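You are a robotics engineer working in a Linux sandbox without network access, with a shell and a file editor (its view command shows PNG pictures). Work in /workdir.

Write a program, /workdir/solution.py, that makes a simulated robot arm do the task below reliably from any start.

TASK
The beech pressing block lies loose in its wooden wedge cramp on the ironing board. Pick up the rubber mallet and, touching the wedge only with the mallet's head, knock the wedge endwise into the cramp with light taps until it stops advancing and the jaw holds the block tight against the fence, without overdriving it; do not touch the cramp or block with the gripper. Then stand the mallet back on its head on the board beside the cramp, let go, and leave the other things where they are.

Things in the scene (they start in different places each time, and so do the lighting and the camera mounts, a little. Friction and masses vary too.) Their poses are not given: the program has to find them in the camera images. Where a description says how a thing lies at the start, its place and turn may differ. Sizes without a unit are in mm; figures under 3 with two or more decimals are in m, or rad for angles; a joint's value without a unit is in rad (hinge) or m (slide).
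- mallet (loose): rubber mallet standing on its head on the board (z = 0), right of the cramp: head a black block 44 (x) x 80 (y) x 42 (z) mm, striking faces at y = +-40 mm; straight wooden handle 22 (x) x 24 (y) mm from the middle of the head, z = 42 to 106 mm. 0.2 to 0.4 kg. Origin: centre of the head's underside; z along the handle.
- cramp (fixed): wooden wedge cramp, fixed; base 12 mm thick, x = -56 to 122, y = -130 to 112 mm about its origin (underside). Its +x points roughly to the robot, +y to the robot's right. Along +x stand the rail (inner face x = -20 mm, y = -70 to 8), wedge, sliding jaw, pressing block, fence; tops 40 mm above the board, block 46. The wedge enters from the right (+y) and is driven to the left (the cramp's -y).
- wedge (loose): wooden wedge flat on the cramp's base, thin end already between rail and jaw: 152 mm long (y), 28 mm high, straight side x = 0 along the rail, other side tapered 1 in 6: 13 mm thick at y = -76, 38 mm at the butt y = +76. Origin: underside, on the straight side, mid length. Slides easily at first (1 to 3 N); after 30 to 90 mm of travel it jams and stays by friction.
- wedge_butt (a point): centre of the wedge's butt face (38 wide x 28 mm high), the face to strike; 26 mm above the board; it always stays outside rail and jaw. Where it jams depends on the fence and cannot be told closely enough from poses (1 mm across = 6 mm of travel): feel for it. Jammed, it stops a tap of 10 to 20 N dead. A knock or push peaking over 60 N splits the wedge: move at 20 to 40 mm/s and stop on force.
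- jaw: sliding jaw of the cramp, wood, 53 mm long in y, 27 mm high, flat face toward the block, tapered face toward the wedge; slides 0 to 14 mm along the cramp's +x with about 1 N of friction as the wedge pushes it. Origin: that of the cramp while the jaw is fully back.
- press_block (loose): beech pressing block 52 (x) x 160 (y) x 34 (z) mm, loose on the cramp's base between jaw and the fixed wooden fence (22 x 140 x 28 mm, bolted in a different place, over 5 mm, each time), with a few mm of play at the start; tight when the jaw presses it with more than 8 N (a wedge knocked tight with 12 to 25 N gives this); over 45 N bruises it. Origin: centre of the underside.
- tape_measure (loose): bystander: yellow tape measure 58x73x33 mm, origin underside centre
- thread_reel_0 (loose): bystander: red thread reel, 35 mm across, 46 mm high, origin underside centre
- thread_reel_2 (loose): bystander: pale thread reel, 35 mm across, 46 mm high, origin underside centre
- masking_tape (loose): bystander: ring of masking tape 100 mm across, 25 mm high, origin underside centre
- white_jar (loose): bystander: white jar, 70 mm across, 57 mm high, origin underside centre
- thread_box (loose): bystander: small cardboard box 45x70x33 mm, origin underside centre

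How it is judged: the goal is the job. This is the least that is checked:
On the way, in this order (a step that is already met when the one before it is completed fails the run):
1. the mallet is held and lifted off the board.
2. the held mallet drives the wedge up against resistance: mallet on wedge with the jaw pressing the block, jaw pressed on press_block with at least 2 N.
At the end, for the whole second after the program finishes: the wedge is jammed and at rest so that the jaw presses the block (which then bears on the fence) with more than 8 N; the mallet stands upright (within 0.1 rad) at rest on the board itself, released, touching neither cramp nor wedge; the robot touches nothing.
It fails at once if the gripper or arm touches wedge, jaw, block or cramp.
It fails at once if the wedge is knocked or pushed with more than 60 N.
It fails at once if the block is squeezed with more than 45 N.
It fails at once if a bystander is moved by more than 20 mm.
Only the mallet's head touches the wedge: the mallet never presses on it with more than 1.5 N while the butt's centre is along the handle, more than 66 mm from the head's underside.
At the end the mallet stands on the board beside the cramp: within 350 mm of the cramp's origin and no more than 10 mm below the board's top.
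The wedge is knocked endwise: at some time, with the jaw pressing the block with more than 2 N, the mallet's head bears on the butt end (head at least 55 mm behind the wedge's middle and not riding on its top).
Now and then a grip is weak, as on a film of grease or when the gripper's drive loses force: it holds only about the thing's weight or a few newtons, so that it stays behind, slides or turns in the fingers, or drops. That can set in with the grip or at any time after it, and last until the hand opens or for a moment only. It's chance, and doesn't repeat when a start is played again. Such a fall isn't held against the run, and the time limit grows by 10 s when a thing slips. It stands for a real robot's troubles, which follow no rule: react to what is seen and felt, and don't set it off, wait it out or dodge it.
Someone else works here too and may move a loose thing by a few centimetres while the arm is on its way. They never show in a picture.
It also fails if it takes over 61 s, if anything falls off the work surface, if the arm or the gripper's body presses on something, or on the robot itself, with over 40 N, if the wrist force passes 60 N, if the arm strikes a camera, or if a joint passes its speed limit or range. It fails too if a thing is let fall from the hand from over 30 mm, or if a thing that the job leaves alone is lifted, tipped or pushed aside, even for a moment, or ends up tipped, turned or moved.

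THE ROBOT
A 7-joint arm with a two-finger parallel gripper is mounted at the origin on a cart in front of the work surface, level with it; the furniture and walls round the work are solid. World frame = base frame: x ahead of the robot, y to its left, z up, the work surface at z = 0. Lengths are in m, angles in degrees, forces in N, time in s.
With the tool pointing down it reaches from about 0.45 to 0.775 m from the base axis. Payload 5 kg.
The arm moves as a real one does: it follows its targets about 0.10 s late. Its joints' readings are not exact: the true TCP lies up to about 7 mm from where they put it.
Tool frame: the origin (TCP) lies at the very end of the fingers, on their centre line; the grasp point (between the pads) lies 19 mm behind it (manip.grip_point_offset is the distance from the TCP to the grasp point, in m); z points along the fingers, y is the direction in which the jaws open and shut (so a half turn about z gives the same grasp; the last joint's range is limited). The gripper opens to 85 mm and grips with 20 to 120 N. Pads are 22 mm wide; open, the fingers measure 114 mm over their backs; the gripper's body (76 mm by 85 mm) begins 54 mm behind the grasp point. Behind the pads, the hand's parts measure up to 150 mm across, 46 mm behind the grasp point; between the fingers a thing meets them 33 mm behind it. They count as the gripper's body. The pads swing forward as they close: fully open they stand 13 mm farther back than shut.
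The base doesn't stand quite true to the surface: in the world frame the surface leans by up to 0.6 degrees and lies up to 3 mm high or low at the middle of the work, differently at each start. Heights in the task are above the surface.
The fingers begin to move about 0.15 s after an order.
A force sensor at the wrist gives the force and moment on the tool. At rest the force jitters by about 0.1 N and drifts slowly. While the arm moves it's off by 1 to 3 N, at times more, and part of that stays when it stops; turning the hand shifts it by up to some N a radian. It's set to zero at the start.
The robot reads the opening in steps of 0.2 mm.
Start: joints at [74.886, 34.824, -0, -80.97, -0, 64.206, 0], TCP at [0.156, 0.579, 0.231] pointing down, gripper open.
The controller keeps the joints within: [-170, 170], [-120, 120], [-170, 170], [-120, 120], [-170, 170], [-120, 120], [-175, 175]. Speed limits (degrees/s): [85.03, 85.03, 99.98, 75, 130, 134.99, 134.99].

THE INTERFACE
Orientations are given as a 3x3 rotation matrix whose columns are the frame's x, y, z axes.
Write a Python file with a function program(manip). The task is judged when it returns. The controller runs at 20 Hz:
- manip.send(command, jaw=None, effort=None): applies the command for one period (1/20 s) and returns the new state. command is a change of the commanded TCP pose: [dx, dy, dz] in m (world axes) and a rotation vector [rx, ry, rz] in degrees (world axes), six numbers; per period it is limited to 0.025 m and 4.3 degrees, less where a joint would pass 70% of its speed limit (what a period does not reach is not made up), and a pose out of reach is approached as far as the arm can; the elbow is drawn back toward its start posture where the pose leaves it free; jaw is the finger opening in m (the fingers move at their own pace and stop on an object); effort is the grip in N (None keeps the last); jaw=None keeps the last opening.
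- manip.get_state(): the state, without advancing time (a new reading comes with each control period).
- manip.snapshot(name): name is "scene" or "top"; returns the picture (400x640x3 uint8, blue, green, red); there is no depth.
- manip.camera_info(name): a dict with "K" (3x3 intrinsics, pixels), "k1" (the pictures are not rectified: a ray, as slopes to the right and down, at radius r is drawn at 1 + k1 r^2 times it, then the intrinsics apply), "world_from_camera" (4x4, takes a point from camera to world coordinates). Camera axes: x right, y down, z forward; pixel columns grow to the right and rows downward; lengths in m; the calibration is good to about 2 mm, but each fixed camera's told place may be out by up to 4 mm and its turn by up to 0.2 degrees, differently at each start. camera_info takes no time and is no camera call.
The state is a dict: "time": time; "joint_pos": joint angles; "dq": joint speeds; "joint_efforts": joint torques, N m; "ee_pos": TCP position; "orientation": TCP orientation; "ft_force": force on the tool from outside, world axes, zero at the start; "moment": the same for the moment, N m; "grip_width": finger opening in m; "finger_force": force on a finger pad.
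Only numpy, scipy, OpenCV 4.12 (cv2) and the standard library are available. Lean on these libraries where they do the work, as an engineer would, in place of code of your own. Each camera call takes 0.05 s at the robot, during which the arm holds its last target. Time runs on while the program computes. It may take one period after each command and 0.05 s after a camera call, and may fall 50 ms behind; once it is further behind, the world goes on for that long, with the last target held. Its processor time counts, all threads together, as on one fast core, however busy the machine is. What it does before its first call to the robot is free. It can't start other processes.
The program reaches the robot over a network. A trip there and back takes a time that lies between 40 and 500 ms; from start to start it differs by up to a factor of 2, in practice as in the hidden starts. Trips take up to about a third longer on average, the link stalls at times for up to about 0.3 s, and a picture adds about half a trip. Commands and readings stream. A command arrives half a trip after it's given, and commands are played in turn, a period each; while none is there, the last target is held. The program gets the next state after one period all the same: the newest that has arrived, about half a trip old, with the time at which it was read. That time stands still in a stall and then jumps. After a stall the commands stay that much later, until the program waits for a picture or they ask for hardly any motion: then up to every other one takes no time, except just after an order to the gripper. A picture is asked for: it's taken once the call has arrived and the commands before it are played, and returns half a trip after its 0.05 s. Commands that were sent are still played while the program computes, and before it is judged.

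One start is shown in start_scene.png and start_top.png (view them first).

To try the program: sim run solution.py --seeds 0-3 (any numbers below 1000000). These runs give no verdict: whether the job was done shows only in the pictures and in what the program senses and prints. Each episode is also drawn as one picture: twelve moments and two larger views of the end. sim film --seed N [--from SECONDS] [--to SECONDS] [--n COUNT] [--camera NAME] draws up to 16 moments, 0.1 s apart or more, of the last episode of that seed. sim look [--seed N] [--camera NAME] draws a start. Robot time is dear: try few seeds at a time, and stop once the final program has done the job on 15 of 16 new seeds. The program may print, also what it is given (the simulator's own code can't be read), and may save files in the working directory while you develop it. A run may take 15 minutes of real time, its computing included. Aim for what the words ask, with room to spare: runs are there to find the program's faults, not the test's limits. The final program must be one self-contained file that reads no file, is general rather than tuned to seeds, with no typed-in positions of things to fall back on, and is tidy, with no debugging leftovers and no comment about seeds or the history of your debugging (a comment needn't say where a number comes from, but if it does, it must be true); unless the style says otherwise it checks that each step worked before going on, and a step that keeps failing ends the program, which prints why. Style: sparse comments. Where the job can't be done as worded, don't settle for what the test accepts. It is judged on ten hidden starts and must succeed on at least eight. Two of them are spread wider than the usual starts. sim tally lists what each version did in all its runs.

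View /workdir/start_scene.png

View /workdir/start_top.png

```bash
cd /workdir; ls -la; sim --help; sim run --help; sim look --help; sim film --help; nproc; python3 -c "import scipy, numpy; print(scipy.__version__, numpy.__version__)"
```

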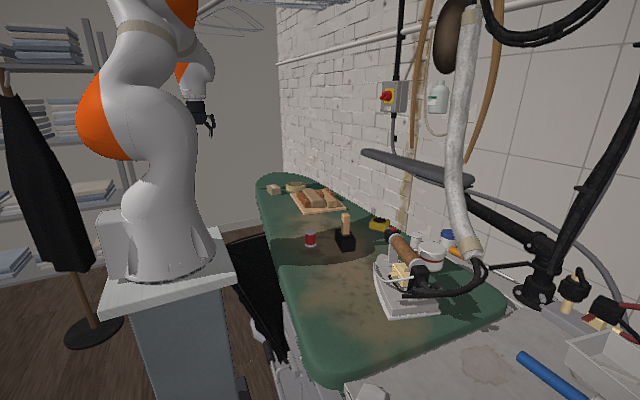

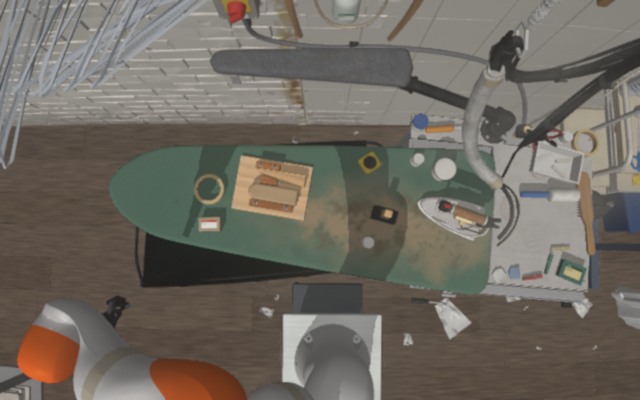

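```text
total 684
drwxr-xr-x  3 agent agent   4096 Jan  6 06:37 .
drwxr-xr-x 23 root  root    4096 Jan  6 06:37 ..
drwxr-xr-x  2 agent agent   4096 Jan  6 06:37 pics
-rw-r--r--  1 agent agent 385783 Jan  1  1970 start_scene.png
-rw-r--r--  1 agent agent 297938 Jan  1  1970 start_top.png
usage: sim [-h] {run,look,film,tally} ...

positional arguments:
  {run,look,film,tally}

options:
  -h, --help            show this help message and exit
usage: sim run [-h] [--seeds SEEDS] [--film] program

positional arguments:
  program

options:
  -h, --help     show this help message and exit
  --seeds SEEDS
  --film
usage: sim look [-h] [--seed SEED] [--camera CAMERA]

options:
  -h, --help       show this help message and exit
  --seed SEED
  --camera CAMERA
usage: sim film [-h] [--seed SEED] [--from START] [--to STOP] [--n N]
                [--camera CAMERA]

options:
  -h, --help       show this help message and exit
  --seed SEED
  --from START
  --to STOP
  --n N
  --camera CAMERA
4
1.16.1 2.3.5
```

```bash
cd /workdir; mkdir -p data; cat > grab.py <<'E'
import numpy as np, cv2, pickle, os, time
def program(manip):
    s=manip.get_state()
    d={'state':s}
    for n in ('top','scene'):
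        d[n]=manip.snapshot(n); d[n+'_info']=manip.camera_info(n)
        print(n, d[n+'_info'], manip.get_state()['time'])
    d['top2']=manip.snapshot('top'); d['scene2']=manip.snapshot('scene')
    print(s)
    k=len(os.listdir('data'))
    pickle.dump(d,open('data/%03d.pkl'%k,'wb'))
E
sim run grab.py --seeds 0-1; ls data pics; sim look --seed 2; sim tally
```

```text
seed 0: ran (2.18 s)
  peaks (forces smoothed over 0.04 s; joint_speed as a share of its limit): {'wrist_N': 0.02, 'joint_speed': 0.0}
  printed:
    top {'K': array([[423.88653086,   0.        , 318.38403396],
           [  0.        , 423.88653086, 203.84991474],
           [  0.        ,   0.        ,   1.        ]]), 'k1': -0.10348122915305163, 'world_from_camera': array([[ 0.00409828, -0.99655211,  0.08286795,  0.40194832],
           [-0.99998469, -0.003776  ,  0.00404542,  0.07526997],
           [-0.00371856, -0.08288326, -0.99655233,  1.36179982],
           [ 0.        ,  0.        ,  0.        ,  1.        ]])} 0.1583
    scene {'K': array([[275.47034259,   0.        , 319.79110139],
           [  0.        , 275.47034259, 199.74578301],
           [  0.        ,   0.        ,   1.        ]]), 'k1': -0.023994617699431574, 'world_from_camera': array([[ 0.88352472, -0.19771859,  0.42460739,  0.05250921],
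           [-0.46732652, -0.31122099,  0.82749467, -0.79450578],
           [-0.03146435, -0.92954228, -0.36737057,  0.42727979],
           [ 0.        ,  0.        ,  0.        ,  1.        ]])} 0.3833
    {'time': 0.0, 'joint_pos': array([ 7.48852529e+01,  3.48242034e+01,  6.27781868e-04, -8.09702505e+01,
           -1.90038898e-06,  6.42048669e+01,  6.26568284e-04]), 'dq': array([-0.10632695, -0.0360949 , -0.08840816,  0.00611831,  0.04224738,
            0.14702453,  0.01579088]), 'joint_efforts': array([-1.20785954e-01, -5.84755945e+01, -5.89694521e-01,  2.37905846e+01,
           -6.52767327e-01,  3.14937148e-02,  1.33008385e-02]), 'ee_pos': array([0.15644407, 0.57923845, 0.2313238 ]), 'orientation': array([[ 2.60754859e-01,  9.65405046e-01, -2.92047943e-06],
           [ 9.65405046e-01, -2.60754859e-01,  1.30691715e-05],
           [ 1.18555149e-05, -6.22729555e-06, -1.00000000e+00]]), 'ft_force': array([0., 0., 0.]), 'moment': array([-0.00334777, -0.00216546, -0.00503558]), 'finger_force': 0.0, 'grip_width': 0.08547}
seed 1: ran (1.91 s)
  peaks (forces smoothed over 0.04 s; joint_speed as a share of its limit): {'wrist_N': 0.02, 'joint_speed': 0.0}
  printed:
    top {'K': array([[423.88653086,   0.        , 318.38403396],
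           [  0.        , 423.88653086, 203.84991474],
           [  0.        ,   0.        ,   1.        ]]), 'k1': -0.10348122915305163, 'world_from_camera': array([[-0.01930279, -0.99856096,  0.05003412,  0.41519408],
           [-0.99978569,  0.01890356, -0.00844016,  0.07214682],
           [ 0.00748219, -0.05018631, -0.99871185,  1.3567585 ],
           [ 0.        ,  0.        ,  0.        ,  1.        ]])} 0.1167
    scene {'K': array([[275.47034259,   0.        , 319.79110139],
           [  0.        , 275.47034259, 199.74578301],
           [  0.        ,   0.        ,   1.        ]]), 'k1': -0.023994617699431574, 'world_from_camera': array([[ 0.88151269, -0.18679489,  0.4336393 ,  0.07135036],
           [-0.47206584, -0.33029942,  0.81734701, -0.77407526],
           [-0.00944544, -0.92520806, -0.37934262,  0.43778981],
           [ 0.        ,  0.        ,  0.        ,  1.        ]])} 0.2583
    {'time': 0.0, 'joint_pos': array([ 7.48856582e+01,  3.48245669e+01,  7.67078390e-05, -8.09706495e+01,
            1.05922406e-04,  6.42059037e+01, -1.68347439e-04]), 'dq': array([-0.09400938, -0.01108418,  0.11258867,  0.0876335 ,  0.05616062,
            0.09127995,  0.04201269]), 'joint_efforts': array([-4.79430193e-01, -5.81779679e+01, -7.48808532e-01,  2.39217016e+01,
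           -6.57819379e-01,  1.49391576e-02,  1.30961494e-02]), 'ee_pos': array([0.15644225, 0.57922907, 0.23131749]), 'orientation': array([[ 2.60743049e-01,  9.65408236e-01, -7.44262781e-06],
           [ 9.65408236e-01, -2.60743049e-01, -1.82405242e-05],
           [-1.95501657e-05, -2.42908430e-06, -1.00000000e+00]]), 'ft_force': array([0., 0., 0.]), 'moment': array([ 0.00496916, -0.0113692 ,  0.00336369]), 'finger_force': 0.0, 'grip_width': 0.08547}
2 run
data:
000.pkl
001.pkl

pics:
picture: /workdir/pics/look_1.png
version 1, grab.py: 2 runs, on seeds 0-1; peak wrist force 0 N, highest fall 0 mm, largest shift of a thing to be left alone 0 mm
The program as it stands hasn't run.
```

View /workdir/pics/look_1.png

```bash
cd /workdir; sim run grab.py --seeds 2-13 | grep -v '^    \|^  p' ; cat > zoom.py <<'E'
import pickle,cv2,numpy as np,sys
def proj(info,P):
    T=info['world_from_camera'];K=info['K'];c=(np.asarray(P)-T[:3,3])@T[:3,:3]
    s=c[...,:2]/c[...,2:];s=s*(1+info['k1']*(s**2).sum(-1,keepdims=True))
    return s*[K[0,0],K[1,1]]+K[:2,2]
rows=[]
for k in map(int,sys.argv[1:]):
    d=pickle.load(open('data/%03d.pkl'%k,'rb'))
    a=cv2.resize(d['top'][130:290,180:480],None,fx=3.5,fy=3.5,interpolation=cv2.INTER_CUBIC)
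    b=cv2.resize(d['scene'][160:272,260:420],None,fx=5,fy=5,interpolation=cv2.INTER_CUBIC)
    rows.append(np.hstack([a,b]))
cv2.imwrite('z.png',np.vstack(rows))
E
python3 zoom.py 0 1 2
```

View /workdir/z.png

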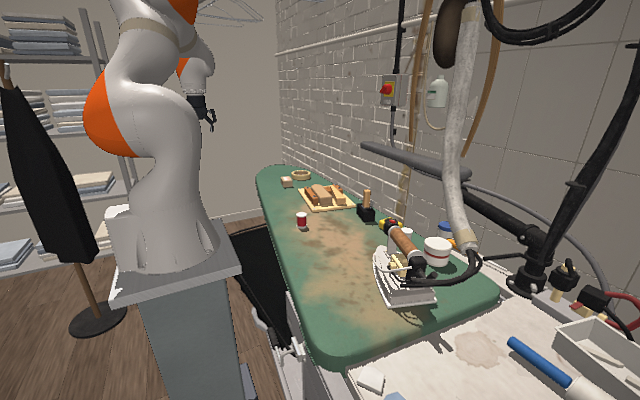

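```text
seed 2: ran (2.09 s)
seed 3: ran (1.84 s)
seed 4: ran (2.07 s)
seed 5: ran (2.13 s)
seed 6: ran (2.06 s)
seed 7: ran (1.86 s)
seed 8: ran (2.07 s)
seed 9: ran (2.13 s)
seed 10: ran (2.13 s)
seed 11: ran (1.99 s)
seed 12: ran (2.07 s)
seed 13: ran (1.95 s)
12 run
```

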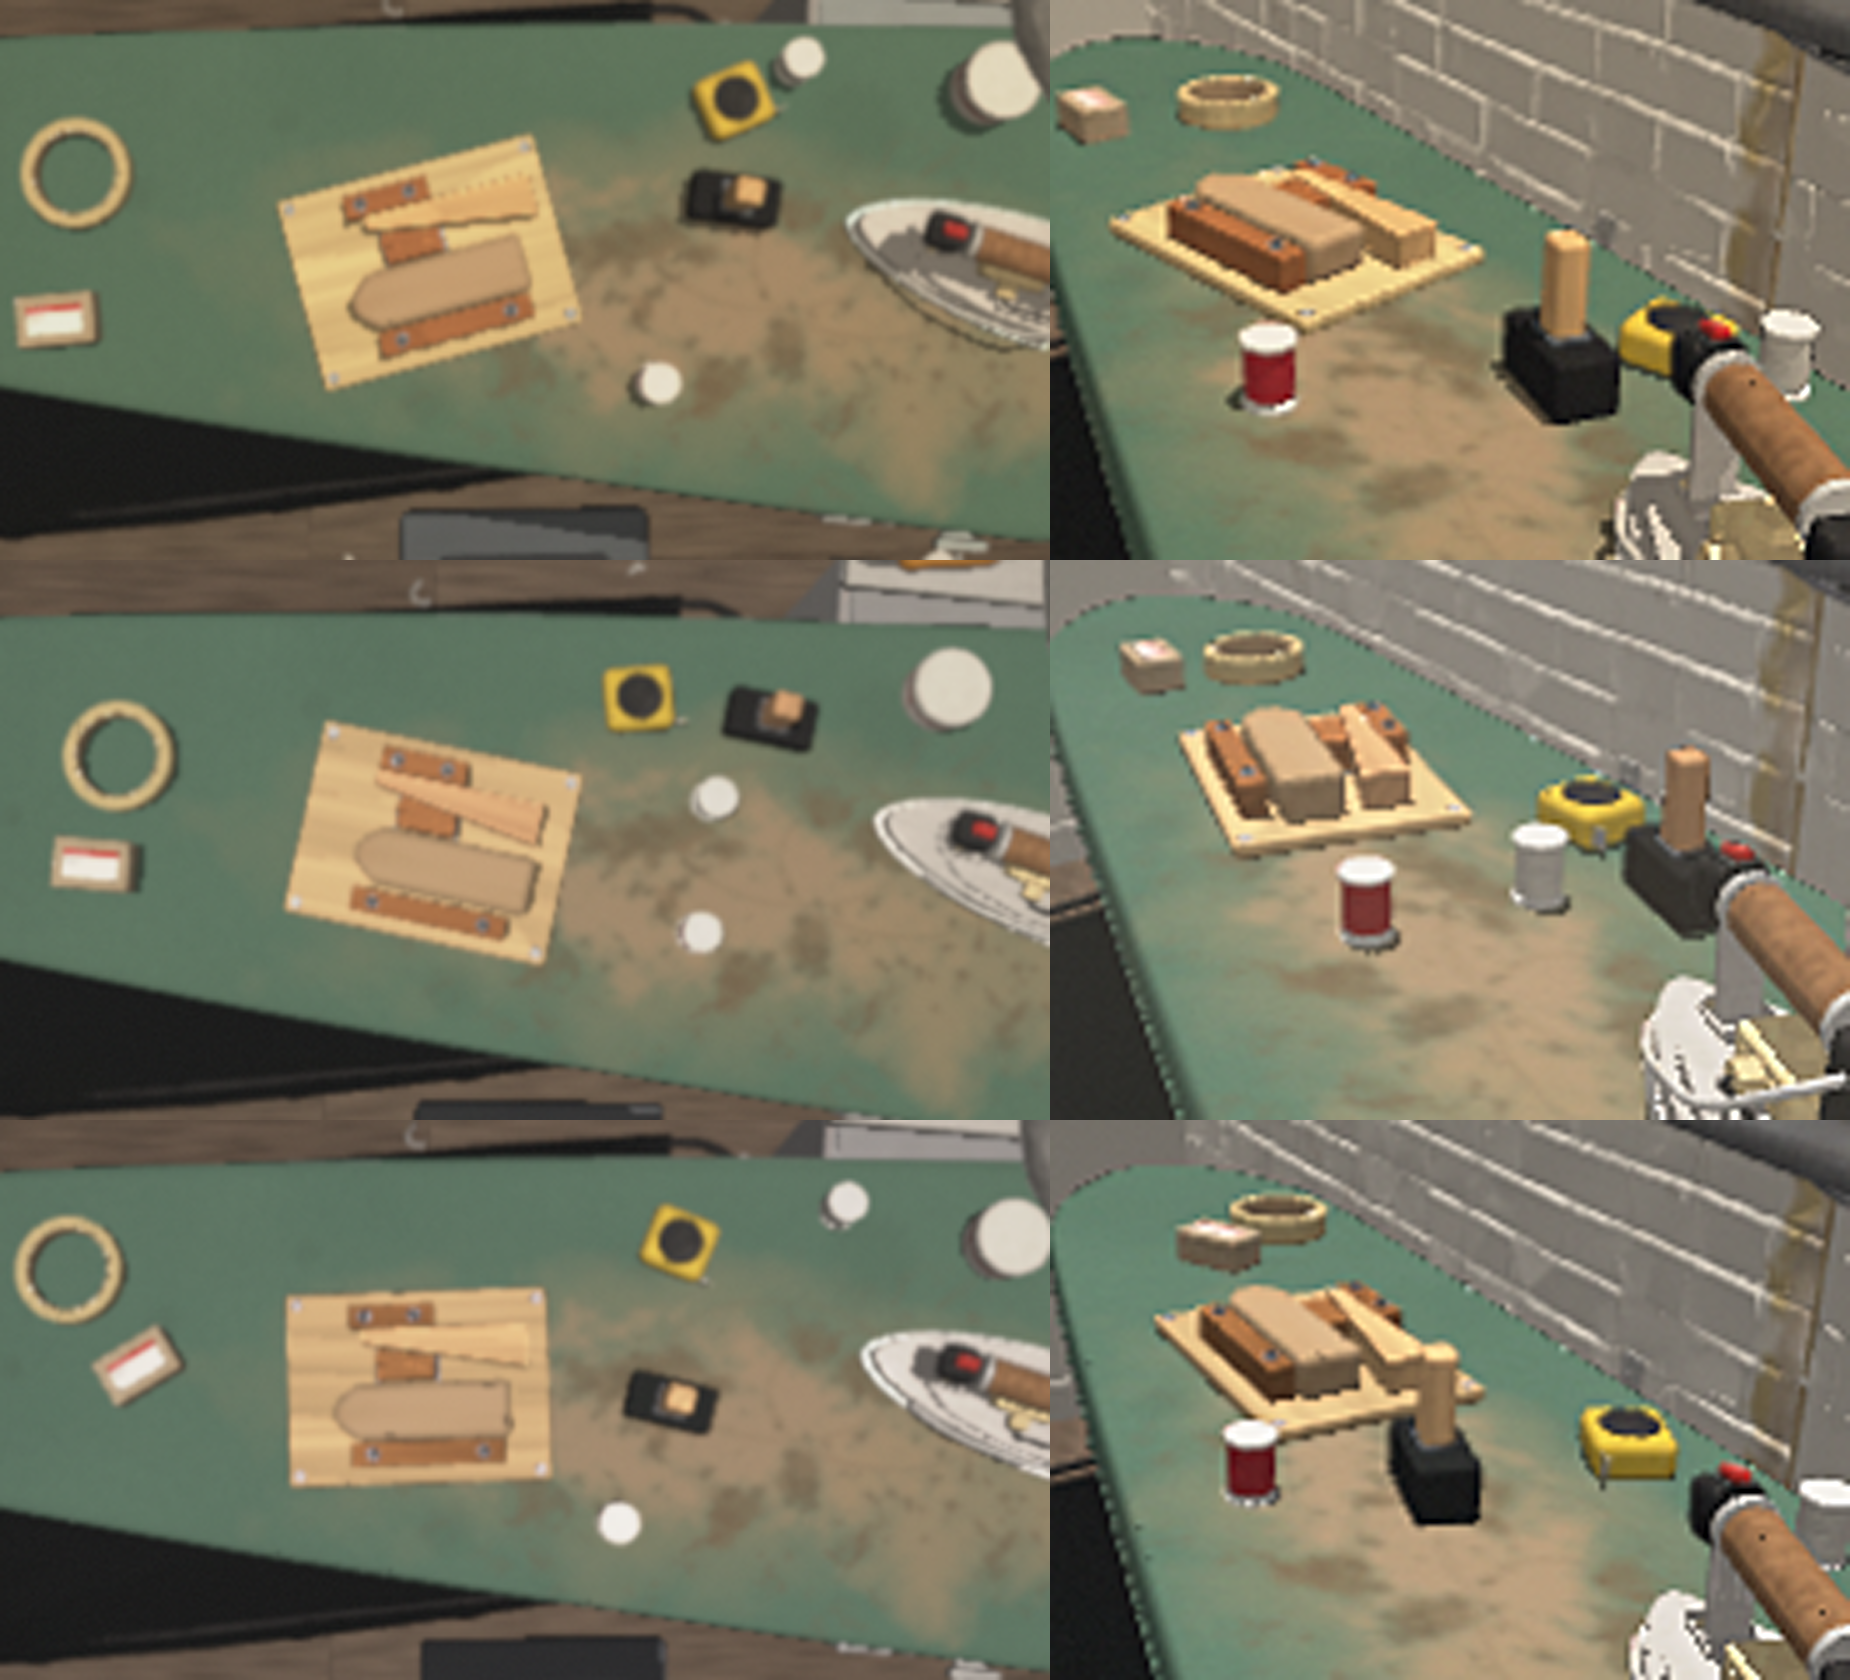

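```bash
cd /workdir; cat > zoom2.py <<'E'
import pickle,cv2,numpy as np,sys
t=[]
for k in range(2,14):
    d=pickle.load(open('data/%03d.pkl'%k,'rb'))
    t.append(cv2.resize(d['top'][125:295,170:490],None,fx=2,fy=2,interpolation=cv2.INTER_CUBIC))
cv2.imwrite('z.png',np.vstack([np.hstack(t[i:i+3]) for i in range(0,12,3)]))
t=[]
for k in range(2,14):
    d=pickle.load(open('data/%03d.pkl'%k,'rb'))
    t.append(cv2.resize(d['scene'][150:270,255:415],None,fx=4,fy=4,interpolation=cv2.INTER_CUBIC))
cv2.imwrite('z2.png',np.vstack([np.hstack(t[i:i+3]) for i in range(0,12,3)]))
print(np.abs(d['top'].astype(int)-d['top2']).mean(),np.abs(d['scene'].astype(int)-d['scene2']).mean())
E
python3 zoom2.py
```

View /workdir/z.png

View /workdir/z2.png

```text
0.45848697916666664 0.8846119791666667
```

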